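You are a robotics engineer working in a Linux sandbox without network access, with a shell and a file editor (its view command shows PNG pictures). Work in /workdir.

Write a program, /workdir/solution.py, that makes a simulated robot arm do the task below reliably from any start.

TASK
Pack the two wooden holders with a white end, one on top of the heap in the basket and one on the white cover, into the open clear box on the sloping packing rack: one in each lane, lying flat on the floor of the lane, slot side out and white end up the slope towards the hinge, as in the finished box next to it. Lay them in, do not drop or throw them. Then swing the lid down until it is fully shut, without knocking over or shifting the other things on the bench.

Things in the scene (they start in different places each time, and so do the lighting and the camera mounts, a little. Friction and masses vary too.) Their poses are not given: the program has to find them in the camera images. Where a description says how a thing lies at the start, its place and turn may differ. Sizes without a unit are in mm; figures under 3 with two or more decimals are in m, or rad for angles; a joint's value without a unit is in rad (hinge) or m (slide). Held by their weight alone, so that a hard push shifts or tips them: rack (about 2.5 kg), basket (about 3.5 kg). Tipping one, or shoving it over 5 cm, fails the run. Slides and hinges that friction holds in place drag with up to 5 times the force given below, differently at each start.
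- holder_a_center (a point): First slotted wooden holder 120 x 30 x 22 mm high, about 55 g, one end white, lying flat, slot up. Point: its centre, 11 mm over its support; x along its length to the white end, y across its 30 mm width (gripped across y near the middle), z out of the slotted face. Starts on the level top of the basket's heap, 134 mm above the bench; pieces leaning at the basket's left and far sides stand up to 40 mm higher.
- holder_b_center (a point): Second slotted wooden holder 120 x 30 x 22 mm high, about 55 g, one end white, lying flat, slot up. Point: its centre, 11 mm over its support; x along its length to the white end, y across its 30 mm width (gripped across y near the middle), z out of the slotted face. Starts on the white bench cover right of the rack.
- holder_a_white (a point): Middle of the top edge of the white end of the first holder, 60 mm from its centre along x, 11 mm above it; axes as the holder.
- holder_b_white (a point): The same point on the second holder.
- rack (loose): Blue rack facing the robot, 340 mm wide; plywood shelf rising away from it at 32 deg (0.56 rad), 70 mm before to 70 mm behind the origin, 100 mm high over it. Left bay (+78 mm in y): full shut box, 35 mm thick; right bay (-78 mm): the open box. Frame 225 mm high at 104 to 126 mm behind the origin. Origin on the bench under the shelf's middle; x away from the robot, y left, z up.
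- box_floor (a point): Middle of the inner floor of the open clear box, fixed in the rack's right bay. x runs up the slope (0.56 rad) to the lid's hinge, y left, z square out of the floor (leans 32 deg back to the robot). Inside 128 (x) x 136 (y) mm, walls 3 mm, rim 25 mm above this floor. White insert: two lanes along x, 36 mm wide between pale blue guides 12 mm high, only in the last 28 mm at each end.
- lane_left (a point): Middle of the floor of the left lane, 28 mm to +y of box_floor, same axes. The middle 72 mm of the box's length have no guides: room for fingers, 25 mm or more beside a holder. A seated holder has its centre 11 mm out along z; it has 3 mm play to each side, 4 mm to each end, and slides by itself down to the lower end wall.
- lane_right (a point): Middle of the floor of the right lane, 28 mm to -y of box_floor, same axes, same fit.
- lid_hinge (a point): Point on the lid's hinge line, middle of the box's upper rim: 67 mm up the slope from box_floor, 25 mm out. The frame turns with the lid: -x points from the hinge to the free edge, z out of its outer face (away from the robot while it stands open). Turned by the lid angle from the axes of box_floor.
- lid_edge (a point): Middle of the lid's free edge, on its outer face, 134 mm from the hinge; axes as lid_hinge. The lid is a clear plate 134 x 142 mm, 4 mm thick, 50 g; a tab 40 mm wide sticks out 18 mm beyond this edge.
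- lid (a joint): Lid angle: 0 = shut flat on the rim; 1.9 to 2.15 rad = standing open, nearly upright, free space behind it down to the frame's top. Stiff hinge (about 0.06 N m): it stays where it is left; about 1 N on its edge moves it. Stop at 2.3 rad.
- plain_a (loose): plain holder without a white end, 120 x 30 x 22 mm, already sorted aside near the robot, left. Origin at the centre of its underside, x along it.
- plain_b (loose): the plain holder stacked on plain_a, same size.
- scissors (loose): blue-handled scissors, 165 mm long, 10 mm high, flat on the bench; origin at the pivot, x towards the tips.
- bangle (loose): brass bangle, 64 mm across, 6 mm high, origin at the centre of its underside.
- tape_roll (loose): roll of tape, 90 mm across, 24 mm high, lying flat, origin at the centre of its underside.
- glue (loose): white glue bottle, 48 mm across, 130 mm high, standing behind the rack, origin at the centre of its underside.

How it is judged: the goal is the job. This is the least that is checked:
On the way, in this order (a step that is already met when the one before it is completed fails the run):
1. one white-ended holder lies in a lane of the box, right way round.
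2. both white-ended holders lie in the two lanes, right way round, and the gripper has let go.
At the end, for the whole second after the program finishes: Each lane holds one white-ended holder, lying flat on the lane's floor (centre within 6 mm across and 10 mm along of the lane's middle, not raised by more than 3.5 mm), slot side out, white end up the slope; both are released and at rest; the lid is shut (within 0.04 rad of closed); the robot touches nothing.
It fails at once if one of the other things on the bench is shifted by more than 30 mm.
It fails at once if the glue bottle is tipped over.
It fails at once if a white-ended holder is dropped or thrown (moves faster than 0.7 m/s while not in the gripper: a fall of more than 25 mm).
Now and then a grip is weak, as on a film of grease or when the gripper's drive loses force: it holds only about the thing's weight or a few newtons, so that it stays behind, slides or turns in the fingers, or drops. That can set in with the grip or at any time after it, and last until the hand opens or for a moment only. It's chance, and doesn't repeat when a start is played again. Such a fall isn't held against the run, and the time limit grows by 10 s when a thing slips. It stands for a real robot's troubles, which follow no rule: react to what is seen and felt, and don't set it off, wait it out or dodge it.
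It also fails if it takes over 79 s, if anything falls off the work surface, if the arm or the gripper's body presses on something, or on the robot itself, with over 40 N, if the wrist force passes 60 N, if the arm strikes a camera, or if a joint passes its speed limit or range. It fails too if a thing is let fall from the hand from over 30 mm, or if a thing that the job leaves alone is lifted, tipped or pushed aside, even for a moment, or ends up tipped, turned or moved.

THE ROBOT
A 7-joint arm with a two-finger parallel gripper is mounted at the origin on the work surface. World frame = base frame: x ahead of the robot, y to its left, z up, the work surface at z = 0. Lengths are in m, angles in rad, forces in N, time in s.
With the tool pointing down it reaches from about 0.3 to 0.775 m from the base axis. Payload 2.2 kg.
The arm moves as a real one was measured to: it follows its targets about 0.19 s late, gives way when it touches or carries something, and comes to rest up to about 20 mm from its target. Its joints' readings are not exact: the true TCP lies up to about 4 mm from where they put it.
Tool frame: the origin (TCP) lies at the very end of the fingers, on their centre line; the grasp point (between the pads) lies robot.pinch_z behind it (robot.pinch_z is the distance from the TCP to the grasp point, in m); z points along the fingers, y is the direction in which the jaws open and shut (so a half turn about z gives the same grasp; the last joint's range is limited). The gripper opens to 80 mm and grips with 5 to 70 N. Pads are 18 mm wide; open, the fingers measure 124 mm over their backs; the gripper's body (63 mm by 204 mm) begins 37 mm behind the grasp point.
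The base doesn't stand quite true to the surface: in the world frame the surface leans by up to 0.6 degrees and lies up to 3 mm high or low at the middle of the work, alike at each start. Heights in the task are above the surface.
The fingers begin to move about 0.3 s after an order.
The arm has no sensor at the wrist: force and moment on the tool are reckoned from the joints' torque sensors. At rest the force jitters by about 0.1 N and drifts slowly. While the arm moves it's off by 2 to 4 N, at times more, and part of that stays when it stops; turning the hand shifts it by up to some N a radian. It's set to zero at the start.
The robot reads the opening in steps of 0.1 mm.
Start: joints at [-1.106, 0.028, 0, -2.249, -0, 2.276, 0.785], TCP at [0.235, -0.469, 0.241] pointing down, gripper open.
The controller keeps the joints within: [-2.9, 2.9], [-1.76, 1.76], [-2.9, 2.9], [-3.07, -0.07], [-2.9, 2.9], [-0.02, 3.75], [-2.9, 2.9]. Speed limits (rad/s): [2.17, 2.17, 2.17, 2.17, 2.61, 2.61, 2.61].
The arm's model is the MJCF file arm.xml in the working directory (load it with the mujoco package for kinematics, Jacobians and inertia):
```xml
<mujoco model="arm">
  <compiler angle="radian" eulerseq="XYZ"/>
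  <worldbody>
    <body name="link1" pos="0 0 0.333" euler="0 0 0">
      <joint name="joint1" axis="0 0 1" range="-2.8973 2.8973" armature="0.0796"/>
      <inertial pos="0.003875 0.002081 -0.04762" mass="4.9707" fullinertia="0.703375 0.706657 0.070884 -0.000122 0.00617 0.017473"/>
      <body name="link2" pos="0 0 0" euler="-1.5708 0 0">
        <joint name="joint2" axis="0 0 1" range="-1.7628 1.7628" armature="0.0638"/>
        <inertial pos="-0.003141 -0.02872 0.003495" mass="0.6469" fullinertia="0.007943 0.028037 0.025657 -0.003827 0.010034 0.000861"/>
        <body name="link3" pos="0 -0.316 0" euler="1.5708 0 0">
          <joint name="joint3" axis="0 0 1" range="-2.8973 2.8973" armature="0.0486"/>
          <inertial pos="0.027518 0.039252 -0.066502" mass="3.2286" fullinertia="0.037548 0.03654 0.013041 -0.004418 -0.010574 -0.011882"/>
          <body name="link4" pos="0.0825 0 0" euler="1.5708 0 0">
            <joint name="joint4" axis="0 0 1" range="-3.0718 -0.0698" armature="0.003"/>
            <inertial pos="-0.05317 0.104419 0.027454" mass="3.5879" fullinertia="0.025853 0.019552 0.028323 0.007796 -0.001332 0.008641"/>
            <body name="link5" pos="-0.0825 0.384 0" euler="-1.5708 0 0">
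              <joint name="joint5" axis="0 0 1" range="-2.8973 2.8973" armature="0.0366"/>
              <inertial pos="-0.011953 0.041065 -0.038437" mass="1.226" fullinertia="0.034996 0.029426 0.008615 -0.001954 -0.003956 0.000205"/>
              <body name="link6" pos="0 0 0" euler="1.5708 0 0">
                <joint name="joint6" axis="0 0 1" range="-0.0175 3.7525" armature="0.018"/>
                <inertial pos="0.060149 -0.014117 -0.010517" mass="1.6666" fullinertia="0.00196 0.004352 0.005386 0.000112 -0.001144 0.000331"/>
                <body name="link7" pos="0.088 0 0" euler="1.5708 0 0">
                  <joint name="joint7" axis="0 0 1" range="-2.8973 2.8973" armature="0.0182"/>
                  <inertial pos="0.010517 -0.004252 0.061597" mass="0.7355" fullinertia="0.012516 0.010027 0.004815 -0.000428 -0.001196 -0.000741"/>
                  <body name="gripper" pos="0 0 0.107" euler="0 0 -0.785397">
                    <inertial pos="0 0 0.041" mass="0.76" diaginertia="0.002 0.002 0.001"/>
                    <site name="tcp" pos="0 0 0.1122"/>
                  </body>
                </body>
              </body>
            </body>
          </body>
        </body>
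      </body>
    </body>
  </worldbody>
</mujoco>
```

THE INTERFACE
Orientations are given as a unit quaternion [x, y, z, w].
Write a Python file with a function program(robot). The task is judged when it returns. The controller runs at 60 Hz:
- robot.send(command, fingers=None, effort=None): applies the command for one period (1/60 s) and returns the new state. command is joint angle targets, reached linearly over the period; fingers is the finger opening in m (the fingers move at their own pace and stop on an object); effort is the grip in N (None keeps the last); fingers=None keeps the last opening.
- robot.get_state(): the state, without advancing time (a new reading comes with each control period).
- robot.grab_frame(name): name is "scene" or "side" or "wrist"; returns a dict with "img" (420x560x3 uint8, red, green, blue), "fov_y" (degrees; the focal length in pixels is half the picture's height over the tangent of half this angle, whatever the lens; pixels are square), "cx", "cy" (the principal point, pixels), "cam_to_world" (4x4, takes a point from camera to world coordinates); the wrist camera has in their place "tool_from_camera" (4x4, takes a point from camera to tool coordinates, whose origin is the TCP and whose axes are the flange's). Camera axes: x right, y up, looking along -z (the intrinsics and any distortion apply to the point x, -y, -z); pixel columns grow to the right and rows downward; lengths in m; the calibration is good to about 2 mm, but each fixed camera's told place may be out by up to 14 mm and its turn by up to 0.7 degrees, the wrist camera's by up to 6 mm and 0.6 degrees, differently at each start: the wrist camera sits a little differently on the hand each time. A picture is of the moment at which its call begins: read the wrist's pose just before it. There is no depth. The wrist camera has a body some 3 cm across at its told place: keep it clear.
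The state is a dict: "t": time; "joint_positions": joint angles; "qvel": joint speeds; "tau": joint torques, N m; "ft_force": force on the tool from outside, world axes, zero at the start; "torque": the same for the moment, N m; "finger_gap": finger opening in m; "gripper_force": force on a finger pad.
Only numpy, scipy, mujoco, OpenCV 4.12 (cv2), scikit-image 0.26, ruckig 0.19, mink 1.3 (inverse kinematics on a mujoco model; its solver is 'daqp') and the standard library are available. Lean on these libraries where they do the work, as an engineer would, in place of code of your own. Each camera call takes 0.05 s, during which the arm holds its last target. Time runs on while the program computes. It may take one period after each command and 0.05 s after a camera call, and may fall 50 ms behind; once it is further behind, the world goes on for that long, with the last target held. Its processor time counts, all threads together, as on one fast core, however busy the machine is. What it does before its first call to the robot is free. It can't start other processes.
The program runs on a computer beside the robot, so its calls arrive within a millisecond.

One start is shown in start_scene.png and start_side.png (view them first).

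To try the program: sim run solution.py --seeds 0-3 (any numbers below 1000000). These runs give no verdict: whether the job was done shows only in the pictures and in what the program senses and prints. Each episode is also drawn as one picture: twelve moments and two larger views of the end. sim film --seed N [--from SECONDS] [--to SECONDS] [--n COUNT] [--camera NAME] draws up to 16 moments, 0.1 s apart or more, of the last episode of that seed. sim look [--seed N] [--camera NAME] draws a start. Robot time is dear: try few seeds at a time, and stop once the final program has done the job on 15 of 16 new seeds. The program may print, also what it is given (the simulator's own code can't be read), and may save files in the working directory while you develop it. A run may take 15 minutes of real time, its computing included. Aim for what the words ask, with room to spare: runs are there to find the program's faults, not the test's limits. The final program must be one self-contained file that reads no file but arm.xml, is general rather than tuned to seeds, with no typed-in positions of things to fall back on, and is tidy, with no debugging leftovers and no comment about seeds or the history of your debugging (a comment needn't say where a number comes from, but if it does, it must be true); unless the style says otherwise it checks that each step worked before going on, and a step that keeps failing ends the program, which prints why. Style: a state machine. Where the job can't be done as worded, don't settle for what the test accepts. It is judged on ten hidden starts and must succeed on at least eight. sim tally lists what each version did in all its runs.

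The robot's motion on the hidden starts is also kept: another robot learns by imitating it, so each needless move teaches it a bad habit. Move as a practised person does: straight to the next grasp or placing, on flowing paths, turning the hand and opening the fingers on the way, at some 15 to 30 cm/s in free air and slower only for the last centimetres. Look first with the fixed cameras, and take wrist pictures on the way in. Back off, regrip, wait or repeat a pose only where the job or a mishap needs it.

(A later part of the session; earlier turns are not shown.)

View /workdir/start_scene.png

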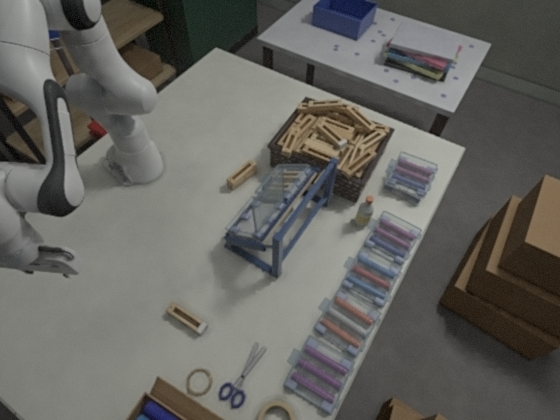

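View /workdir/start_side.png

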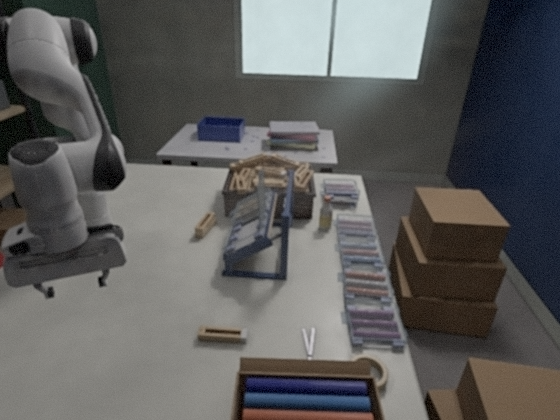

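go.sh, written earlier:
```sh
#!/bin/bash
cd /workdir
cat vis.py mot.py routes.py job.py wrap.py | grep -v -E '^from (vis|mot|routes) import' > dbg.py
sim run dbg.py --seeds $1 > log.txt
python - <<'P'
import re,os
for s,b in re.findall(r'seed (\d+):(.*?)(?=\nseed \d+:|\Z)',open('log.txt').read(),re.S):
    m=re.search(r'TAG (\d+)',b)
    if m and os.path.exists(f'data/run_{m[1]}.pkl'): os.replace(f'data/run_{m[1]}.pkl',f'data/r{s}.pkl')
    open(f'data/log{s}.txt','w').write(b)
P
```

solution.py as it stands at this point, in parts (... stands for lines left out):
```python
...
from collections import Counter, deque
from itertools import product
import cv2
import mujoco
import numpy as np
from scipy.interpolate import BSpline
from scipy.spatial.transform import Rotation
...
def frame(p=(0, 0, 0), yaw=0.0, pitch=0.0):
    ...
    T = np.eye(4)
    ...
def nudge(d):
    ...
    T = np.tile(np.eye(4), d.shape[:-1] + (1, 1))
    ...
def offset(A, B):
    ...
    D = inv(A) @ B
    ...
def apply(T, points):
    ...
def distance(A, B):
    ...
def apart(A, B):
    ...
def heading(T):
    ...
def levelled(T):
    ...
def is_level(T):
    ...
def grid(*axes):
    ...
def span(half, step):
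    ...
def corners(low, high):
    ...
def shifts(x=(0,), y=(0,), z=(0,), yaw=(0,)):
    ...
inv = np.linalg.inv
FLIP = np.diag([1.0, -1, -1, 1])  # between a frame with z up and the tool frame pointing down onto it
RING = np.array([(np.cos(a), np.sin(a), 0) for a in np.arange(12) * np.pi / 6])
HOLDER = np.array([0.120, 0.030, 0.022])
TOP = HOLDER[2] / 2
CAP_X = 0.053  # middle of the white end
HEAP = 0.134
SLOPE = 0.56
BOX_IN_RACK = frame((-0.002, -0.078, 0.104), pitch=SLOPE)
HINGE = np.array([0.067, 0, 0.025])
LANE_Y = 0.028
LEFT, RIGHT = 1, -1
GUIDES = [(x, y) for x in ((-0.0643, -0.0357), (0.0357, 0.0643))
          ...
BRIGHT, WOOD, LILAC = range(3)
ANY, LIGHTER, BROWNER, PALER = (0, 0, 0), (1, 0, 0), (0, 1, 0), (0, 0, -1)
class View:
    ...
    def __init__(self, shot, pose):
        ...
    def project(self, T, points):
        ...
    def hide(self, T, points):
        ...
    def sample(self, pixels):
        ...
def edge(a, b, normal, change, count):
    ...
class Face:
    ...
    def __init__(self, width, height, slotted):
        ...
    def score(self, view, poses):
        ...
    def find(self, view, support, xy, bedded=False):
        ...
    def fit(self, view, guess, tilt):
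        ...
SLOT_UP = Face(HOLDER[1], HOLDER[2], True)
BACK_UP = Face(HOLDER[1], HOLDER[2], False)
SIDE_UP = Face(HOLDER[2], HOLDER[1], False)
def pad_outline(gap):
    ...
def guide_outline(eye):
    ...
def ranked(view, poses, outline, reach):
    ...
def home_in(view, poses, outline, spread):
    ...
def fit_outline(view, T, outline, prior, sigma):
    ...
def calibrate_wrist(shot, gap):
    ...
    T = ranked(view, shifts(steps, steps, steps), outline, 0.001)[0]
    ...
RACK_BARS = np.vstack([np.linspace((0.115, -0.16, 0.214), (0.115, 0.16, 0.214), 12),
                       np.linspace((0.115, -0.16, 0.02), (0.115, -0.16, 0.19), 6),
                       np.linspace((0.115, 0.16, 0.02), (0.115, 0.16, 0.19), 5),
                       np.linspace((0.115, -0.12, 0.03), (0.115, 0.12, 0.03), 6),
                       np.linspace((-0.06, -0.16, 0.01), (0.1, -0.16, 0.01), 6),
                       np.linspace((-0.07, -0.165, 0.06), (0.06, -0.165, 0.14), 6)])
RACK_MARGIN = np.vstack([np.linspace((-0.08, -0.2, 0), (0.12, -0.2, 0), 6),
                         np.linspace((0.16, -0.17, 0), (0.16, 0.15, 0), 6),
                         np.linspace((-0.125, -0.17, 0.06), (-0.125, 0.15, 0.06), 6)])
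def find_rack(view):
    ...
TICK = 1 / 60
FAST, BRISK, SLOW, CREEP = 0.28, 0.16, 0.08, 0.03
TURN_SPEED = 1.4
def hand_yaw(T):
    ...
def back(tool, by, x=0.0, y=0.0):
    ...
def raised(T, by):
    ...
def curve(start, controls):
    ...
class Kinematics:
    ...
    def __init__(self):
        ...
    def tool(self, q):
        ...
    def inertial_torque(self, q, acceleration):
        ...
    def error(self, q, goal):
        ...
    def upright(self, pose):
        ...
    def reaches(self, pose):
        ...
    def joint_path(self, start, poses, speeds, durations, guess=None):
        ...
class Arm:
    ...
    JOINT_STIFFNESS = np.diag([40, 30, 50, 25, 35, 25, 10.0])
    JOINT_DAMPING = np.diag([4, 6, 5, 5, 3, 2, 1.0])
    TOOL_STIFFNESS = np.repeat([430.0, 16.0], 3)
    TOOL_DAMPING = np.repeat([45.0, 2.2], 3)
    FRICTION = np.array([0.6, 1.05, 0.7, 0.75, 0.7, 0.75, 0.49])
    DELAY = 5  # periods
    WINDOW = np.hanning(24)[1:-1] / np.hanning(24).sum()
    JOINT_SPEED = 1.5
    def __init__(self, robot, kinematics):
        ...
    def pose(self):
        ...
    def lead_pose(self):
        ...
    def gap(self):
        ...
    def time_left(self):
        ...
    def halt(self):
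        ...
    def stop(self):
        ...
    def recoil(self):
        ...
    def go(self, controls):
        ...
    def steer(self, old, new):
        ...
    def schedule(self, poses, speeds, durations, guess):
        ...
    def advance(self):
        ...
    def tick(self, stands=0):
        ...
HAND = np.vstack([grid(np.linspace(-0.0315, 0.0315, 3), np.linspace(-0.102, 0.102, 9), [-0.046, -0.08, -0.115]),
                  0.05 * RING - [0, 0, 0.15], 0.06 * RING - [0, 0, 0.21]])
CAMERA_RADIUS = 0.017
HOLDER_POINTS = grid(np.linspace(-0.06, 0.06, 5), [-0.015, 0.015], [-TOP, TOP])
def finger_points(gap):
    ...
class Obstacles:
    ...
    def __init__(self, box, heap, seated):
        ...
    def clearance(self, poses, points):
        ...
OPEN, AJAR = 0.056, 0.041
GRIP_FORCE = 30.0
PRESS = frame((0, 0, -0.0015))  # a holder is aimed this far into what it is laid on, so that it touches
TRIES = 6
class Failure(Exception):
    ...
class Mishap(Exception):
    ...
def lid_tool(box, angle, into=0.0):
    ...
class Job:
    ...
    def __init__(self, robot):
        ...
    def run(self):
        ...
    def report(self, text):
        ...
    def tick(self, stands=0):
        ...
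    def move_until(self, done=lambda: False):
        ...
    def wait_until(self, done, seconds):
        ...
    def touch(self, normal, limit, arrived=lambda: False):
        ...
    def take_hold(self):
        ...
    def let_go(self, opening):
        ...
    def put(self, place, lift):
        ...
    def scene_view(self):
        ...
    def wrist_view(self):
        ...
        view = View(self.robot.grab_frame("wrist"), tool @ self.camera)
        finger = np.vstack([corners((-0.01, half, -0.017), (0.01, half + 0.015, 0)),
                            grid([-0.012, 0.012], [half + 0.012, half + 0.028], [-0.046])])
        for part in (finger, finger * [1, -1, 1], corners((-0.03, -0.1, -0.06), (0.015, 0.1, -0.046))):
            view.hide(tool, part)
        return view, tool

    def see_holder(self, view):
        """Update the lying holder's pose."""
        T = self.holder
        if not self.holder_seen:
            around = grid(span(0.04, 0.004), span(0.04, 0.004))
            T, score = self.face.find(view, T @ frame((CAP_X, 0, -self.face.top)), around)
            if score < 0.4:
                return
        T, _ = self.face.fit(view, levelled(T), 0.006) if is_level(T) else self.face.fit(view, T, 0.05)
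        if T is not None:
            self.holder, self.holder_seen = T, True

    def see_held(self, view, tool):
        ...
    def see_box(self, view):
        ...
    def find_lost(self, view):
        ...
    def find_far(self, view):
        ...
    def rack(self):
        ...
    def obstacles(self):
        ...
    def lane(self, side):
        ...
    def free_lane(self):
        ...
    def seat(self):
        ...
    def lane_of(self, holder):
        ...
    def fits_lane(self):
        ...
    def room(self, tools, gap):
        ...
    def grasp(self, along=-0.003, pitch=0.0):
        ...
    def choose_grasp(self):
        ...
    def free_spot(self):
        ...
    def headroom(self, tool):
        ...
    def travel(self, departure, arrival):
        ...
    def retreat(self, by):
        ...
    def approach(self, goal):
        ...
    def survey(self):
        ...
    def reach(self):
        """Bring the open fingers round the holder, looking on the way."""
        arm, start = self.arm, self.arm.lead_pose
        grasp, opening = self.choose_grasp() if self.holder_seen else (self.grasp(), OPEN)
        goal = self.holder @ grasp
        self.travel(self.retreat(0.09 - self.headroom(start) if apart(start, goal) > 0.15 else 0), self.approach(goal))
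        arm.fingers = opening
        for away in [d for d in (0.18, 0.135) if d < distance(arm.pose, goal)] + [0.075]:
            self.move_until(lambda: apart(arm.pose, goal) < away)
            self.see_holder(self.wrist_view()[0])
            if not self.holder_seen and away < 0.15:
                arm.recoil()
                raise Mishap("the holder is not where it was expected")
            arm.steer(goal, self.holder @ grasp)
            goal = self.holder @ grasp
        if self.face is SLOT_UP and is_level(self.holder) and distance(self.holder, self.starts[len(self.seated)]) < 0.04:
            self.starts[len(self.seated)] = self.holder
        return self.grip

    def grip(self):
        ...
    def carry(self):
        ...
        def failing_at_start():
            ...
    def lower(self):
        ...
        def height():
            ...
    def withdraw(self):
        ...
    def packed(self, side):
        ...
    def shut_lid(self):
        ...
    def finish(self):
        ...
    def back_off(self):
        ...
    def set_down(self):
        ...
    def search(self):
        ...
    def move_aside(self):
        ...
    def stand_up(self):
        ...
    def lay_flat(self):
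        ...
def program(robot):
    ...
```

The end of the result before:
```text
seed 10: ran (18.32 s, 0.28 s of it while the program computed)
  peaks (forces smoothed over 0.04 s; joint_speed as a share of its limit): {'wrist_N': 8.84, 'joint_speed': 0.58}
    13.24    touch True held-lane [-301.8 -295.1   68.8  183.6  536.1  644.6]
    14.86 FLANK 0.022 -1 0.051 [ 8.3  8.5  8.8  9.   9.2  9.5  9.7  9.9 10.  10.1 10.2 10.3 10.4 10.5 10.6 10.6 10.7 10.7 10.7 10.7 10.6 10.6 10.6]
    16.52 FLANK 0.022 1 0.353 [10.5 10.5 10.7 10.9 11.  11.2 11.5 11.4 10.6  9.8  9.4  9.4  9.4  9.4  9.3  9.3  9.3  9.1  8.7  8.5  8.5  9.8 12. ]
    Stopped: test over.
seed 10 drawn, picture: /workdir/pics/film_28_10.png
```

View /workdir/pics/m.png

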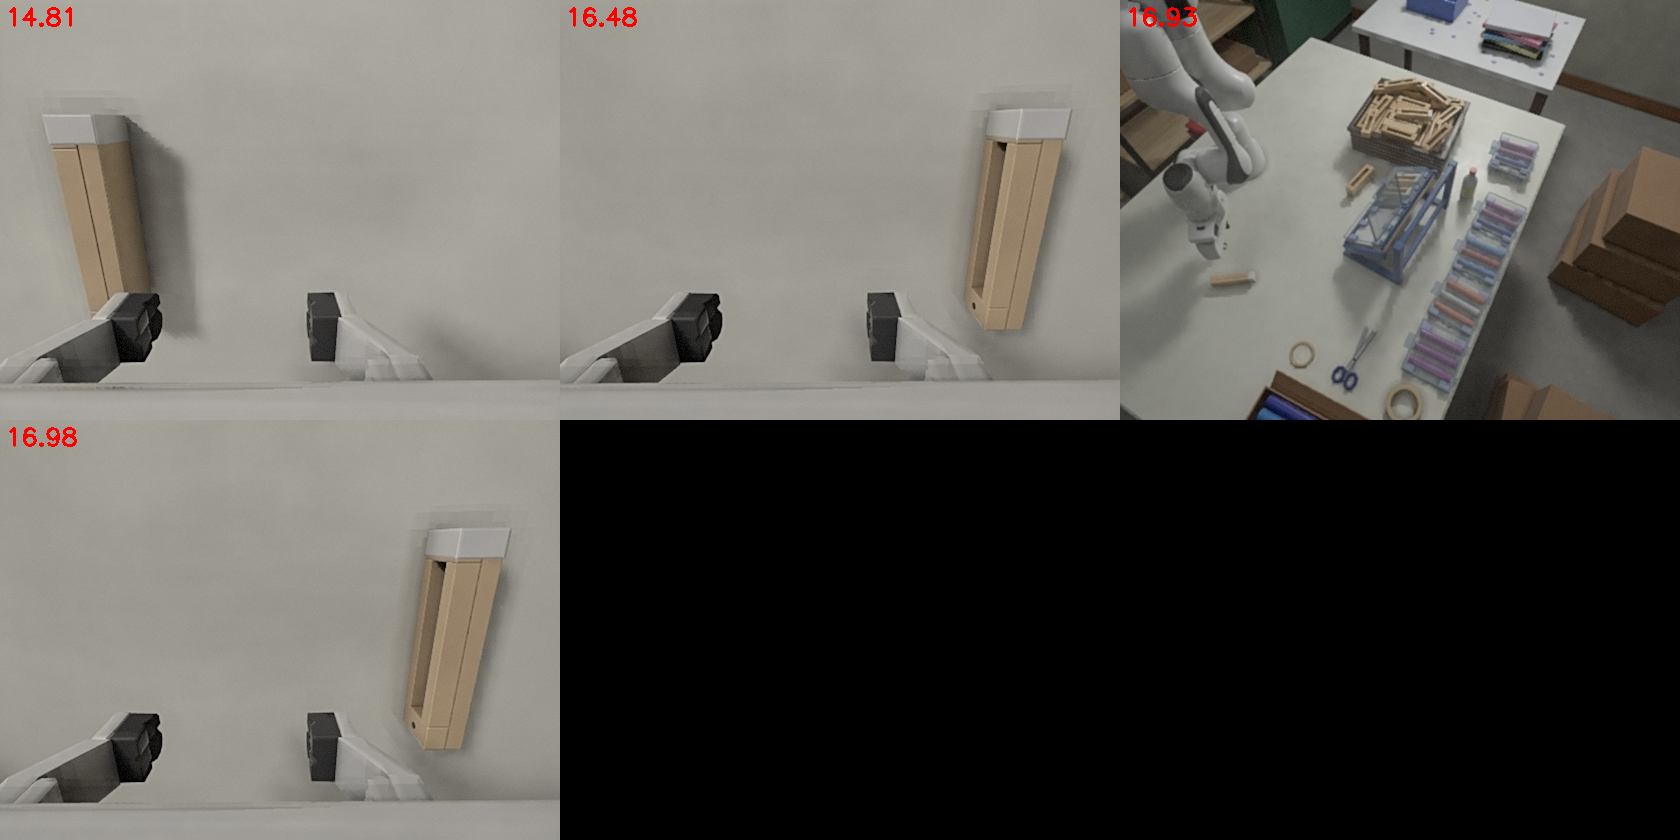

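```bash
cd /workdir; cat > summ.py <<'E'
import re
for s,b in re.findall(r'seed (\d+):(.*?)(?=\nseed \d+:|\Z)',open('log.txt').read(),re.S):
    L=b.split('\n');print('SEED',s,L[0],L[1].split(': ',1)[1])
    for k in('see_holder','see_held','see_box'): print('   ',k,' '.join(re.findall(k+r' (\S+)',b)))
    print('    find',re.findall(r'find (\S+)',b)[:6],re.findall(r'survey.*\] (\[.*\])',b))
    for l in L:
        if re.search(r' s: |touch|lane_of|Stop|Done|DIP|EXC|Error|INJECT|find_lost|choose',l): print(l)
E
./go.sh 20-25; python summ.py
```

```text
SEED 20  ran (21.02 s, 0.07 s of it while the program computed) {'wrist_N': 9.61, 'joint_speed': 0.68}
    see_holder 1.00/1.00 1.00/1.00 1.00/1.00 0.26/0.26 0.93/0.93 0.96/0.96
    see_held 0.94/0.56 0.92/0.56 0.92/0.57 0.97/0.58 0.95/0.58 0.98/0.59 0.90/0.54 0.86/0.51 0.93/0.53 0.93/0.54 0.92/0.55 0.89/0.51
    see_box 0.70/0.44 0.85/0.65 0.90/0.53 0.82/0.38 0.81/0.31 0.75/0.75 0.82/0.71 0.87/0.63 0.81/0.44 0.75/0.37
    find ['0.863', '0.676', '0.930', '0.764', '0.932'] ['[ 1.  -1.7  3.4]']
    6.10    touch False held-lane [ 0.3 -1.   0.8 -0.4  0.6  0.7]
    7.15    lane_of -1 1.00/1.00 [-3.4 -0.9  0.6  1.8  1.5 -1.1]
    13.65    touch False held-lane [ 0.4  0.3  0.9 -0.2  0.4 -1. ]
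    14.68    lane_of 1 0.99/0.93 [-3.3  0.6  0.1 -0.9 10.5 -1.5]
    18.72    touch True [-54.6  -0.   30. ]
    Done: both holders are packed and the lid is shut.
SEED 21  ran (21.7 s, 0.07 s of it while the program computed) {'wrist_N': 10.35, 'joint_speed': 0.68}
    see_holder 0.96/0.96 0.96/0.96 0.99/0.99 0.91/0.75 0.94/0.94 0.95/0.95
    see_held 0.87/0.50 0.92/0.53 0.92/0.53 0.93/0.54 0.97/0.56 0.98/0.57 0.93/0.54 0.90/0.52 0.97/0.56 0.92/0.53 0.97/0.56 0.87/0.50
    see_box 0.56/0.33 0.78/0.62 0.85/0.54 0.90/0.44 0.81/0.31 0.74/0.74 0.80/0.72 0.88/0.62 0.84/0.45 0.62/0.31
    find ['0.836', '0.684', '0.909', '0.826', '0.909'] ['[-0.  -1.6  2.3]']
    6.43    touch False held-lane [ 0.3 -0.4  0.7 -0.   0.3  0.8]
    7.48    lane_of -1 0.96/0.91 [-3.5 -0.8  0.7  0.1 -2.   0.5]
    14.25    touch False held-lane [ 0.4 -0.   0.8 -0.2  0.4 -1.3]
    15.28    lane_of 1 0.97/0.92 [-3.7  0.  -1.3 -1.2  7.   0.1]
    19.40    touch True [-54.7   0.1  28.9]
    Done: both holders are packed and the lid is shut.
SEED 22  ran (24.37 s, 0.07 s of it while the program computed) {'wrist_N': 10.17, 'joint_speed': 0.68}
    see_holder 0.96/0.96 0.97/0.97 1.00/1.00 1.00/0.94 0.32/0.32 0.95/0.95 0.95/0.95
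    see_held 0.87/0.50 0.79/0.45 0.84/0.48 0.95/0.55 0.97/0.56 0.97/0.56 0.90/0.51 0.93/0.53 0.87/0.49 0.87/0.49 0.88/0.50 0.97/0.55
    see_box 0.62/0.45 0.76/0.57 0.82/0.57 0.88/0.52 0.77/0.31 0.69/0.69 0.76/0.64 0.83/0.60 0.69/0.37 0.61/0.31
    find ['0.831', '0.594', '0.980', '0.981', '0.765', '0.952'] ['[ 4.1 -2.1 -0.7]']
    3.4 s: the holder is slipping in the fingers
    3.5 s: the holder has slipped out of the fingers
    4.13    find_lost True 0.99/0.90 [ 476.  -327.3   11.8  667.     2.1   -0. ] True 0.030
    4.13    lane_of None 0.99/0.90 [-159.3 -257.2  -19.9  172.1  543.9  600.8]
    4.13    choose_grasp [-3.   0.  -6.8  0.   0.   0. ] 0.056
    9.10    touch False held-lane [0.3 0.1 0.9 0.2 0.1 0.5]
    10.13    lane_of -1 1.00/0.94 [-3.4 -0.   0.5  1.5 -8.4  2.4]
    16.90    touch False held-lane [ 0.5  0.9  0.8  1.1  0.1 -1.1]
    17.93    lane_of 1 1.00/0.94 [-3.5  0.6 -0.3  0.2 -1.5 -3.1]
    22.07    touch True [-54.2   0.   29.9]
    Done: both holders are packed and the lid is shut.
    FORCE DIP [3.1167, 3.1333, 3.15]
SEED 23  ran (21.32 s, 0.14 s of it while the program computed) {'wrist_N': 9.52, 'joint_speed': 0.68}
    see_holder 0.98/0.98 0.97/0.97 0.99/0.99 0.21/0.21 0.97/0.97 0.96/0.96
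    see_held 0.88/0.53 0.98/0.60 0.97/0.59 0.89/0.54 0.95/0.58 0.98/0.60 0.94/0.58 0.90/0.58 0.97/0.62 1.00/0.64 0.97/0.62 0.96/0.61
    see_box 0.74/0.51 0.78/0.61 0.78/0.44 0.80/0.41 0.77/0.31 0.79/0.79 0.84/0.76 0.88/0.64 0.85/0.51 0.74/0.36
    find ['0.819', '0.653', '0.925', '0.615', '0.912'] ['[ 2.4 -2.4  6.1]']
    6.11    touch False held-lane [0.3 0.  0.7 0.3 0.3 0.9]
    7.16    lane_of -1 0.98/0.98 [-3.3 -0.4  1.  -0.9  1.6 -0.3]
    13.88    touch False held-lane [ 0.3  0.8  0.8 -0.4  0.4 -0.3]
    14.91    lane_of 1 0.96/0.96 [-3.3 -0.1 -0.8 -1.  10.2 -3. ]
    19.02    touch True [-54.4   0.   29.5]
    Done: both holders are packed and the lid is shut.
    FORCE DIP [11.0917, 11.1083, 11.125]
SEED 24  ran (22.09 s, 0.14 s of it while the program computed) {'wrist_N': 11.22, 'joint_speed': 0.72}
    see_holder 0.96/0.96 0.96/0.96 1.00/1.00 0.35/0.35 0.99/0.99 0.92/0.92
    see_held 0.90/0.49 0.88/0.48 0.78/0.42 0.93/0.51 0.97/0.53 0.91/0.50 0.86/0.47 0.86/0.48 0.97/0.53 0.97/0.53 0.97/0.53 0.91/0.50
    see_box 0.80/0.47 0.90/0.69 0.91/0.47 0.98/0.41 0.82/0.26 0.73/0.73 0.82/0.71 0.86/0.57 0.83/0.42 0.74/0.34
    find ['0.889', '0.681', '0.946', '0.672', '0.950'] ['[-2.8  3.2 -1. ]']
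    6.08    touch False held-lane [ 0.4 -0.4  0.7 -0.1  0.1  0.7]
    7.11    lane_of -1 1.00/0.85 [-3.8 -1.   0.6  0.1  0.4 -2.2]
    14.32    touch False held-lane [ 0.6  0.9  0.7  1.  -0.2 -1. ]
    15.38    lane_of 1 0.93/0.79 [-3.9  1.2  0.4 -1.1  9.7  1.2]
    19.79    touch True [-54.4  -0.1  30.2]
    Done: both holders are packed and the lid is shut.
SEED 25  ran (21.03 s, 0.12 s of it while the program computed) {'wrist_N': 11.91, 'joint_speed': 0.62}
    see_holder 0.98/0.98 0.98/0.98 0.99/0.99 1.00/1.00 0.97/0.97 1.00/1.00
    see_held 0.90/0.52 0.89/0.51 0.97/0.56 0.88/0.50 0.90/0.52 0.87/0.50 0.93/0.52 0.77/0.39 0.68/0.34 0.84/0.50 0.75/0.44 0.84/0.50
    see_box 0.84/0.30 0.97/0.59 0.90/0.59 0.82/0.42 0.77/0.31 0.77/0.77 0.88/0.74 0.88/0.63 0.83/0.49 0.69/0.37
    find ['0.869', '0.635', '0.996', '0.978'] ['[4.3 2.4 2. ]']
    5.83    touch False held-lane [ 0.1 -0.   0.8  0.1 -0.1 -0. ]
    6.87    lane_of -1 0.99/0.99 [-3.6  0.4 -0.1  4.4 -6.6 -1.8]
    13.70    touch False held-lane [ 0.5 -0.1  0.9  0.4 -2.2 -0.3]
    14.73    lane_of 1 1.00/1.00 [-3.1 -0.7  0.1  2.9 -1.2 -3. ]
    18.73    touch True [-54.3   0.1  30.1]
    Done: both holders are packed and the lid is shut.
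```

```bash
cd /workdir && wc -l solution.py && sed -n 1,520p solution.py
```

```bash
cd /workdir && sed -n 520,1200p solution.py
```

```bash
cd /workdir && sim tally; ls pics | head -50; cat go.sh; cat wrap.py; cat summ.py
```

```text
1147 solution.py
"""Pack the two white-ended holders into the clear box on the rack and shut its lid.

The scene camera gives rough places; wrist pictures taken on the way in refine them by fitting
known outlines to picture edges. Job is the state machine. Lengths are in m, poses are 4x4 matrices.
"""
from collections import Counter, deque
from itertools import product

import cv2
import mujoco
import numpy as np
from scipy.interpolate import BSpline
from scipy.spatial.transform import Rotation

cv2.setNumThreads(1)


# ---------------------------------------------------------------- poses

def frame(p=(0, 0, 0), yaw=0.0, pitch=0.0):
    """Pose at p, turned about z and then with its x axis raised by pitch."""
    T = np.eye(4)
    T[:3, :3], T[:3, 3] = Rotation.from_euler("ZY", [yaw, -pitch]).as_matrix(), p
    return T


def nudge(d):
    """Pose(s) from [translation, rotation vector]."""
    d = np.asarray(d, float)
    T = np.tile(np.eye(4), d.shape[:-1] + (1, 1))
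    T[..., :3, :3], T[..., :3, 3] = Rotation.from_rotvec(d[..., 3:]).as_matrix(), d[..., :3]
    return T


def offset(A, B):
    """[translation, rotation vector] of pose B in the axes of pose A."""
    D = inv(A) @ B
    return np.r_[D[:3, 3], Rotation.from_matrix(D[:3, :3]).as_rotvec()]


def apply(T, points):
    return np.asarray(points) @ np.swapaxes(T[..., :3, :3], -1, -2) + T[..., None, :3, 3]


def distance(A, B):
    return np.linalg.norm(A[:3, 3] - B[:3, 3])


def apart(A, B):
    """Distance between two poses, or a length that stands for the turn between them if that is more."""
    return max(distance(A, B), 0.2 * np.linalg.norm(offset(A, B)[3:]))


def heading(T):
    return np.arctan2(T[1, 0], T[0, 0])


def levelled(T):
    return frame(T[:3, 3], heading(T))


def is_level(T):
    return T[2, 2] > np.cos(0.04)


def grid(*axes):
    return np.stack(np.meshgrid(*axes, indexing="ij"), -1).reshape(-1, len(axes))


def span(half, step):
    n = round(half / step)
    return np.arange(-n, n + 1) * step


def corners(low, high):
    return grid(*zip(low, high))


def shifts(x=(0,), y=(0,), z=(0,), yaw=(0,)):
    """Poses for all combinations of the given shifts and turns about z."""
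    return nudge(grid(x, y, z, [0], [0], yaw))


inv = np.linalg.inv
FLIP = np.diag([1.0, -1, -1, 1])  # between a frame with z up and the tool frame pointing down onto it
RING = np.array([(np.cos(a), np.sin(a), 0) for a in np.arange(12) * np.pi / 6])


# ---------------------------------------------------------------- the things

HOLDER = np.array([0.120, 0.030, 0.022])
TOP = HOLDER[2] / 2
CAP_X = 0.053  # middle of the white end
HEAP = 0.134
SLOPE = 0.56
BOX_IN_RACK = frame((-0.002, -0.078, 0.104), pitch=SLOPE)
HINGE = np.array([0.067, 0, 0.025])
LANE_Y = 0.028
LEFT, RIGHT = 1, -1
GUIDES = [(x, y) for x in ((-0.0643, -0.0357), (0.0357, 0.0643))
          for y in ((-0.068, -0.0457), (-0.0102, 0.0102), (0.0457, 0.068))]


# ---------------------------------------------------------------- seeing

BRIGHT, WOOD, LILAC = range(3)
ANY, LIGHTER, BROWNER, PALER = (0, 0, 0), (1, 0, 0), (0, 1, 0), (0, 0, -1)


class View:
    """A picture as three channels (brightness, wood tint, lilac tint) and the camera's pose."""

    def __init__(self, shot, pose):
        r, g, b = cv2.split(cv2.GaussianBlur(shot["img"].astype(np.float32), (5, 5), 0.7))
        total = r + g + b + 30
        soft = cv2.GaussianBlur(total, (7, 7), 1.5)
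        self.channels = cv2.merge([total / total.mean(), 5 * (r - b) / soft, 10 * (b - g) / soft])
        self.in_sight = np.full(r.shape, 255, np.uint8)
        self.focal = r.shape[0] / 2 / np.tan(np.radians(shot["fov_y"]) / 2)
        self.centre = np.array([shot["cx"], shot["cy"]]) - 0.5
        self.pose = np.array(pose)

    def project(self, T, points):
        p = apply(inv(self.pose) @ T, points)
        return self.centre + p[..., :2] * [1, -1] * (self.focal / np.maximum(-p[..., 2:], 1e-3))

    def hide(self, T, points):
        """Mark the picture of a convex body as covered."""
        hull = cv2.convexHull(np.clip(self.project(T, points), -5e3, 5e3).astype(np.int32))
        cv2.fillConvexPoly(self.in_sight, hull, 0)

    def sample(self, pixels):
        """Channels at a 2-D array of pixels, and whether each pixel is in plain sight."""
        at = pixels.astype(np.float32)
        return (cv2.remap(self.channels, at, None, cv2.INTER_LINEAR),
                cv2.remap(self.in_sight, at, None, cv2.INTER_NEAREST) > 0)


def edge(a, b, normal, change, count):
    """Outline samples from a to b: rows of point, tangent, normal and the colour change along the normal."""
    a, b = np.array(a, float), np.array(b, float)
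    return np.c_[np.linspace(a, b, count), np.tile(np.r_[(b - a) / np.linalg.norm(b - a), normal, change], (count, 1))]


class Face:
    """A long face of a holder as it looks from above, in a frame at the holder's centre with z out of that face."""

    def __init__(self, width, height, slotted):
        self.width, self.top, self.slotted = width, height / 2, slotted
        y, z = width / 2, height / 2
        parts = [edge((0.0466, 0.003 - y, z), (0.0466, y - 0.003, z), (-1, 0, 0), BROWNER, 8)]
        for s in (-1, 1):
            parts += [edge((s * 0.0602, 0.003 - y, z), (s * 0.0602, y - 0.003, z), (s, 0, 0), ANY, 6),
                      edge((-0.056, s * y, z), (0.042, s * y, z), (0, s, 0), ANY, 18),
                      edge((0.048, s * (y + 0.0004), z), (0.058, s * (y + 0.0004), z), (0, s, 0), ANY, 4)]
        if slotted:
            parts += [edge((-0.036, s * 0.007, z), (0.041, s * 0.007, z), (0, s, 0), LIGHTER, 16) for s in (-1, 1)]
            parts += [edge((0.0448, -0.004, z), (0.0448, 0.004, z), (1, 0, 0), LIGHTER, 4)]
            parts += [[[-0.0544 + 0.002 * c, 0.002 * s, z, -s, c, 0, c, s, 0, *LIGHTER]] for c, s, _ in RING[::2]]
        self.outline = np.vstack(parts)
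        self.patches = [grid([CAP_X], [-y / 2, 0, y / 2], [z]), grid([-0.049], [-y / 2, 0, y / 2], [z])] + [
            grid([-0.03, -0.008, 0.014, 0.036], [across], [z]) for across in (0.004 - y, y - 0.004, 0)]

    def score(self, view, poses):
        """How much the picture looks like this face, white end included, at each pose (0 to 1)."""
        values, _ = view.sample(view.project(poses, np.vstack(self.patches)))
        values[..., BRIGHT] = np.log(values[..., BRIGHT] + 1e-3)
        cap, butt, right, left, middle = np.split(values, np.cumsum([len(p) for p in self.patches])[:-1], axis=1)
        body = np.hstack([butt, right, left, middle])[..., WOOD]
        tint = np.maximum(body.mean(1, keepdims=True), 0.45)
        wooden = np.clip(body / (0.8 * tint), 0, 1).mean(1)
        white = np.clip(1 - np.abs(cap[..., WOOD]) / tint, 0, 1).mean(1)
        rails = np.minimum(right, left)[..., BRIGHT]
        light = np.clip(1 + (cap[..., BRIGHT].mean(1) - rails.mean(1)) / 0.5, 0, 1)
        if self.slotted:
            dark = np.tanh((rails - middle[..., BRIGHT]) / 0.25).clip(0)
            pattern = np.sqrt(dark.mean(1) * dark[:, -1])
        else:
            pattern = np.clip(1 - np.hstack([right, left, middle])[..., BRIGHT].std(1) / 0.4, 0, 1)
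        return wooden ** 4 * white * light * pattern

    def find(self, view, support, xy, bedded=False):
        """Best pose and score of a holder lying on the plane `support` with its white end at one of its points xy.

        A bedded holder has wood all round its white end."""
        caps = np.c_[xy, np.full(len(xy), 2 * self.top)]
        values, seen = view.sample(view.project(support, caps[:, None] + np.vstack([np.zeros(3), 0.025 * RING])))
        middle, around = values[:, 0, WOOD], values[:, 1:, WOOD]
        tint = np.percentile(around, 15, axis=1) if bedded else around.max(1)
        likely = seen[:, 0] & (tint > 0.25) & (np.abs(middle) < 0.7 * tint)
        if not self.slotted:  # with no slot to go by, the white must also differ from the bench's
            likely &= values[:, 0, LILAC] > np.median(values[:, 1:, LILAC], axis=1) + 0.08
        if not likely.any():
            return None, 0.0
        turns = support @ shifts(yaw=np.arange(48) * np.pi / 24) @ frame((-CAP_X, 0, -self.top))
        poses = np.tile(turns, (likely.sum(), 1, 1))
        poses[:, :3, 3] += np.repeat(caps[likely] @ support[:3, :3].T, len(turns), 0)
        score = np.concatenate([self.score(view, part) for part in np.array_split(poses, len(poses) // 8000 + 1)])
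        poses = poses[np.argmax(score)] @ shifts(span(0.006, 0.002), span(0.003, 0.001), yaw=span(0.09, 0.03))
        score = self.score(view, poses)
        return poses[np.argmax(score)], score.max()

    def fit(self, view, guess, tilt):
        """Exact pose, or None, from a guess whose roll and pitch are good to about `tilt`; and the fit's quality."""
        near = shifts(span(0.006, 0.002), span(0.0045, 0.0015), span(0.006, 0.006), span(0.04, 0.04))
        if tilt > 0.1:
            rng = np.random.default_rng(0)
            poses = guess @ nudge(rng.normal(size=(2500, 6)) * [0.003, 0.002, 0, tilt / 2, tilt, 0.04])
            poses[:, :3, 3] += rng.normal(0, 0.06, (len(poses), 1)) * (guess - view.pose)[:3, 3]
            T = home_in(view, poses, self.outline, [0.002, 0.001, 0.004, 0.06, 0.06, 0.02])
        else:
            T = ranked(view, guess @ near, self.outline, 0.0015)[0]
        T, share, total = fit_outline(view, T, self.outline, guess, [0.02, 0.02, 0.02, tilt / 2, tilt, 0.1])
        good = share > 0.65 and total > 0.45 and self.score(view, T[None])[0] > 0.45
        return (T, share) if good else (None, 0.0)


SLOT_UP = Face(HOLDER[1], HOLDER[2], True)
BACK_UP = Face(HOLDER[1], HOLDER[2], False)
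SIDE_UP = Face(HOLDER[2], HOLDER[1], False)


def pad_outline(gap):
    """Silhouettes of the two finger pads in the tool frame."""
    parts = []
    for s in (-1, 1):
        face, near, far = s * (gap / 2 + np.array([0, 0.0015, 0.0065]))
        parts += [edge((0.0091, near, -0.0039), (0.0091, far, -0.0037), (0.7, 0, 0.7), LIGHTER, 6),
                  edge((-0.0091, near, -0.0165), (-0.0091, far, -0.0165), (-1, 0, 0), LIGHTER, 6),
                  edge((-0.0082, face, -0.016), (-0.0082, face, -0.0115), (0, -s, 0), LIGHTER, 5),
                  edge((-0.0025, face, -0.0003), (-0.005, face, -0.0003), (0, -s, 0), LIGHTER, 4)]
    return np.vstack(parts)


def guide_outline(eye):
    """Silhouettes of the six rounded lane guides, seen from a point in the box's frame."""
    parts = []
    for (x0, x1), (y0, y1) in GUIDES:
        for y, s in ((y0, -1), (y1, 1)):
            z = 0.0035 if s * (eye[1] - y) > 0 else 0.0075
            parts.append(edge((x0 + 0.006, y, z), (x1 - 0.006, y, z), (0, s, 0), PALER, 5))
        for x, s in ((x0, -1), (x1, 1)):
            z = 0.0035 if s * (eye[0] - x) > 0 else 0.0075
            parts.append(edge((x, y0 + 0.006, z), (x, y1 - 0.006, z), (s, 0, 0), PALER, 4))
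    return np.vstack(parts)


def ranked(view, poses, outline, reach):
    """The poses in order of how well the outline's colour changes show, sampled `reach` to either side of it."""
    outer, seen_outer = view.sample(view.project(poses, outline[:, :3] + reach * outline[:, 6:9]))
    inner, seen_inner = view.sample(view.project(poses, outline[:, :3] - reach * outline[:, 6:9]))
    change = outer - inner
    rise = np.where(outline[:, 9:].any(1), np.einsum("pnc,nc->pn", change, outline[:, 9:]),
                    0.7 * np.sqrt(np.einsum("pnc,pnc->pn", change, change)))
    return poses[np.argsort(-(np.clip(rise, -0.4, 0.4) * (seen_outer & seen_inner)).sum(1))]


def home_in(view, poses, outline, spread):
    """Narrow many rough poses down to one by trying ever smaller random changes of the best."""
    rng = np.random.default_rng(0)
    for scale, reach in ((1, 0.0015), (0.6, 0.001), (0.3, 0.0007)):
        best = ranked(view, poses, outline, reach)[:30]
        poses = np.repeat(best, 25, 0) @ nudge(scale * rng.normal(size=(25 * len(best), 6)) * spread)
    return ranked(view, poses, outline, 0.0005)[0]


def fit_outline(view, T, outline, prior, sigma):
    """Robust least-squares fit of a pose to picture edges, starting at T and drawn towards a prior pose.

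    Returns the pose and the share of the outline that lies on an edge: of what is in sight, and of all."""
    points, tangents, normals, changes = np.split(outline, 4, axis=1)
    rows, stiffness = np.arange(len(points)), np.array(sigma) ** -2.0
    for reach in (6, 4, 3, 3):
        at = view.project(T, points)
        across = (view.project(T, points + 1e-3 * tangents) - at)[:, ::-1] * [1, -1]
        across *= np.sign((across * (view.project(T, points + 1e-3 * normals) - at)).sum(1))[:, None]
        across /= np.linalg.norm(across, axis=1, keepdims=True) + 1e-12
        steps = np.arange(-reach - 2, reach + 3)
        profile, seen = view.sample(at[:, None] + steps[:, None] * across[:, None])
        profile[..., BRIGHT] /= profile[..., BRIGHT].mean(1, keepdims=True) + 1e-3
        slope = profile[:, 2:] - profile[:, :-2]
        rise = np.where(changes.any(1)[:, None], (slope * changes[:, None]).sum(2), np.linalg.norm(slope, axis=2))
        crests = rise[:, 1:-1] * (rise[:, 1:-1] >= np.maximum(rise[:, :-2], rise[:, 2:]))
        best = 1 + np.argmax(crests * (1 - 0.5 * (steps[2:-2] / reach) ** 2), 1)
        before, peak, after = rise[rows, best - 1], rise[rows, best], rise[rows, best + 1]
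        miss = steps[best + 1] + np.clip((after - before) / (2 * (2 * peak - before - after) + 1e-9), -1, 1)
        seen = seen.all(1)
        found = seen & (crests[rows, best - 1] > 0.05)
        J = ((view.project(T @ nudge(1e-4 * np.eye(6)), points) - at) * across).sum(2).T / 1e-4
        pull, step = stiffness * offset(T, prior), np.zeros(6)
        for scale in (reach, reach / 2, reach / 4):
            w = found * np.minimum(peak / 0.15, 1) / (1 + ((miss - J @ step) / scale) ** 2) ** 2
            step = np.linalg.solve((J.T * w) @ J + np.diag(stiffness), J.T @ (w * miss) + pull)
        T = T @ nudge(step)
    good = (found & (np.abs(miss - J @ step) < 1.5)).sum()
    return T, good / max(seen.sum(), 1), good / len(points)


def calibrate_wrist(shot, gap):
    """The wrist camera's pose in the tool frame, corrected by where it sees the finger pads; None if it doesn't."""
    view, outline, steps = View(shot, shot["tool_from_camera"]), pad_outline(gap), span(0.009, 0.0015)
    T = ranked(view, shifts(steps, steps, steps), outline, 0.001)[0]
    T, share, _ = fit_outline(view, T, outline, np.eye(4), [0.01, 0.01, 0.01, 0.002, 0.002, 0.006])
    return inv(T) @ view.pose if share > 0.6 else None


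RACK_BARS = np.vstack([np.linspace((0.115, -0.16, 0.214), (0.115, 0.16, 0.214), 12),
                       np.linspace((0.115, -0.16, 0.02), (0.115, -0.16, 0.19), 6),
                       np.linspace((0.115, 0.16, 0.02), (0.115, 0.16, 0.19), 5),
                       np.linspace((0.115, -0.12, 0.03), (0.115, 0.12, 0.03), 6),
                       np.linspace((-0.06, -0.16, 0.01), (0.1, -0.16, 0.01), 6),
                       np.linspace((-0.07, -0.165, 0.06), (0.06, -0.165, 0.14), 6)])
RACK_MARGIN = np.vstack([np.linspace((-0.08, -0.2, 0), (0.12, -0.2, 0), 6),
                         np.linspace((0.16, -0.17, 0), (0.16, 0.15, 0), 6),
                         np.linspace((-0.125, -0.17, 0.06), (-0.125, 0.15, 0.06), 6)])


def find_rack(view):
    """Pose of the rack, which stands within reach and faces the robot, from its blue frame; or None."""
    blue = np.clip(np.median(view.channels[::4, ::4, WOOD]) - view.channels[..., WOOD], 0, None)
    blue = np.minimum(blue / np.percentile(blue[::2, ::2], 98), 1)
    poses = shifts(np.arange(0.35, 0.75, 0.02), span(0.3, 0.02), yaw=span(0.5, 0.1))
    for blur, step, turn in ((3.0, 0.006, 0.03), (1.0, 0.002, 0.01), (0.5, 0.002, 0.01)):
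        at = view.project(poses, np.vstack([RACK_BARS, RACK_MARGIN])).astype(np.float32)
        tint = cv2.remap(cv2.GaussianBlur(blue, (0, 0), blur), at, None, cv2.INTER_LINEAR)
        score = tint[:, :len(RACK_BARS)].mean(1) - tint[:, len(RACK_BARS):].mean(1)
        best = poses[np.argmax(score)]
        poses = best @ shifts(span(4 * step, step), span(4 * step, step), yaw=span(4 * turn, turn))
    return best if score.max() > 0.25 else None


# ---------------------------------------------------------------- moving

TICK = 1 / 60
FAST, BRISK, SLOW, CREEP = 0.28, 0.16, 0.08, 0.03
TURN_SPEED = 1.4


def hand_yaw(T):
    """Heading of a tool pose, within the full turn that is centred on the last joint's range."""
    middle = np.arctan2(T[1, 3], T[0, 3]) + np.pi / 4
    return (heading(T) - middle + np.pi) % (2 * np.pi) - np.pi + middle


def back(tool, by, x=0.0, y=0.0):
    """A tool pose drawn back along the fingers, and shifted towards the camera's side and to the left."""
    return tool @ frame((x, -y, -by))


def raised(T, by):
    return frame((0, 0, by)) @ T


def curve(start, controls):
    """A rounded curve from a tool pose, guided by (tool pose, speed) pairs and ending at the last.

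    Returns poses and speeds evenly spaced in time, and the time between them."""
    rows = [[*T[:3, 3], hand_yaw(T), *Rotation.from_matrix((T @ FLIP)[:3, :3]).as_euler("ZYX")[1:], speed]
            for T, speed in [(start, controls[0][1])] + controls]
    degree = min(2, len(rows) - 1)
    knots = np.r_[[0] * degree, np.linspace(0, 1, len(rows) - degree + 1), [1] * degree]
    spline, u = BSpline(knots, rows, degree), np.linspace(0, 1, 200)
    dense = spline(u)
    moves = np.diff(dense, axis=0)
    lengths, turns = np.linalg.norm(moves[:, :3], axis=1), np.linalg.norm(moves[:, 3:6], axis=1)
    times = np.r_[0, np.cumsum(np.maximum(lengths / dense[1:, 6], turns / TURN_SPEED) + 1e-4)]
    count = int(np.clip(times[-1] / 0.12, 2, 30))
    rows = spline(np.interp(np.linspace(0, times[-1], count + 1)[1:], times, u))
    poses = np.tile(np.eye(4), (count, 1, 1))
    poses[:, :3, :3], poses[:, :3, 3] = Rotation.from_euler("ZYX", rows[:, 3:6]).as_matrix(), rows[:, :3]
    return poses @ FLIP, rows[:, 6], times[-1] / count


class Kinematics:
    """The arm's model."""

    def __init__(self):
        self.model = mujoco.MjModel.from_xml_path("arm.xml")
        self.data = mujoco.MjData(self.model)
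        self.low, self.high = self.model.jnt_range.T + [[0.04], [-0.04]]

    def tool(self, q):
        """Pose and Jacobian of the TCP."""
        self.data.qpos[:] = q
        mujoco.mj_kinematics(self.model, self.data)
        mujoco.mj_comPos(self.model, self.data)
        T, J = np.eye(4), np.zeros((6, 7))
        T[:3, :3], T[:3, 3] = self.data.site_xmat[0].reshape(3, 3), self.data.site_xpos[0]
        mujoco.mj_jacSite(self.model, self.data, J[:3], J[3:], 0)
        return T, J

    def inertial_torque(self, q, acceleration):
        torque = np.zeros(7)
        self.data.qpos[:] = q
        mujoco.mj_fwdPosition(self.model, self.data)
        mujoco.mj_mulM(self.model, self.data, torque, acceleration)
        return torque

    def error(self, q, goal):
        T, J = self.tool(q)
        return np.r_[goal[:3, 3] - T[:3, 3], cv2.Rodrigues(goal[:3, :3] @ T[:3, :3].T)[0].ravel()], J

    def upright(self, pose):
        """Rough joint angles for a pose, with the elbow up."""
        bearing = np.arctan2(pose[1, 3], pose[0, 3])
        q = np.array([bearing, 0.3, 0, -2.2, 0, 2.6, bearing + np.pi / 4 - hand_yaw(pose)])
        for _ in range(6):
            e, J = self.error(q, pose)
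            q = q + J.T @ np.linalg.solve(J @ J.T + 0.01 * np.eye(6), e)
        return q

    def reaches(self, pose):
        q = self.joint_path(self.upright(pose), [pose], np.array([CREEP]), [1.0])[0]
        return np.abs(self.error(q, pose)[0]).max() < 0.002

    def joint_path(self, start, poses, speeds, durations, guess=None):
        """Joint angles for a row of poses, found together so that they change as little as possible.

        Near the box both shoulder and wrist are close to singular, where solving pose by pose whips the joints.
        The slower a pose is passed, the more exactly it is met."""
        n = len(poses)
        slack = np.clip(speeds / FAST, 0.2, 1) ** 2
        slack[-1] = 0.02
        weights = 1 / np.outer(slack, [0.004] * 3 + [0.05] * 3)
        if guess is None:
            e = np.abs(self.error(start, poses[-1])[0])
            near = e[:3].max() < 0.15 and e[3:].max() < 0.5
            guess = np.linspace(start, start if near else self.upright(poses[-1]), n + 1)[1:]
        path = np.array(guess)
        steps = np.eye(n) - np.eye(n, k=-1)
        smooth = np.kron((steps.T * (19 / np.array(durations))) @ steps, np.eye(7))
        posture = np.array([0, 0, 0.3, 0, 1.5, 0, 0]) ** 2
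        for _ in range(25):
            H, g = smooth + 2 * np.eye(7 * n), -smooth @ (path - start).ravel()
            for i, (q, pose, w) in enumerate(zip(path, poses, weights)):
                e, J = self.error(q, pose)
                J, at = J * w[:, None], slice(7 * i, 7 * i + 7)
                beyond = q - np.clip(q, self.low + 0.05, self.high - 0.05)
                H[at, at] += J.T @ J + np.diag(posture + 1e4 * (beyond != 0))
                g[at] += J.T @ (w * e) - posture * q - 1e4 * beyond
            step = np.linalg.solve(H, g).reshape(n, 7)
            size = np.abs(step).max()
            path += step * 0.3 / max(size, 0.3)
            if size < 0.01:
                break
        return np.clip(path, self.low, self.high)


class Arm:
    """Follows paths accurately with the soft, lagging arm.

    A lead point runs along the planned joint path; its moving average is the smooth reference.
    The command is that reference, plus the pull the arm needs to keep up with it, plus feedback."""

    # The arm's own controller and friction, roughly, as estimated from its recorded motion.
    JOINT_STIFFNESS = np.diag([40, 30, 50, 25, 35, 25, 10.0])
    JOINT_DAMPING = np.diag([4, 6, 5, 5, 3, 2, 1.0])
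    TOOL_STIFFNESS = np.repeat([430.0, 16.0], 3)
    TOOL_DAMPING = np.repeat([45.0, 2.2], 3)
    FRICTION = np.array([0.6, 1.05, 0.7, 0.75, 0.7, 0.75, 0.49])
    DELAY = 5  # periods

    WINDOW = np.hanning(24)[1:-1] / np.hanning(24).sum()
    JOINT_SPEED = 1.5

    def __init__(self, robot, kinematics):
        self.robot, self.kin = robot, kinematics
        self.state = robot.get_state()
        self.clock = self.state["t"]
        self.lead = np.array(self.state["joint_positions"])
        self.leads = deque([self.lead] * len(self.WINDOW), len(self.WINDOW))
        self.references = deque([self.lead] * (self.DELAY + 2), self.DELAY + 2)
        self.bias, self.force = np.zeros(7), np.zeros(3)
        self.fingers = self.effort = None
        self.halt()

    @property
    def pose(self):
        return self.kin.tool(self.state["joint_positions"])[0]

    @property
    def lead_pose(self):
        return self.kin.tool(self.lead)[0]

    @property
    def gap(self):
        return self.state["finger_gap"]

    @property
    def time_left(self):
        return sum(self.durations) + max(0, self.settling) * TICK

    def halt(self):
        self.poses, self.speeds, self.path, self.durations = [], [], [], []
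        self.settling = len(self.WINDOW) + self.DELAY

    def stop(self):
        """Come to rest: smoothly in free air, abruptly when going slowly because something is near."""
        if self.speeds and self.speeds[0] > SLOW:
            self.halt()
        else:
            self.recoil()

    def recoil(self):
        """Brake hard and return to where the arm is now."""
        self.halt()
        self.lead = np.array(self.state["joint_positions"])
        for _ in range(len(self.WINDOW) // 3):
            self.leads.append(self.lead)

    def go(self, controls):
        """Set off from the lead point along the curve guided by (tool pose, speed) pairs."""
        poses, speeds, interval = curve(self.lead_pose, controls)
        self.schedule(poses, speeds, np.full(len(poses), interval), None)

    def steer(self, old, new):
        """Bend the rest of the path, which ends at the pose `old`, so that it ends at `new`."""
        if not self.path:
            return self.go([(new, SLOW)])
        shift, times = offset(old, new), np.cumsum(self.durations)
```

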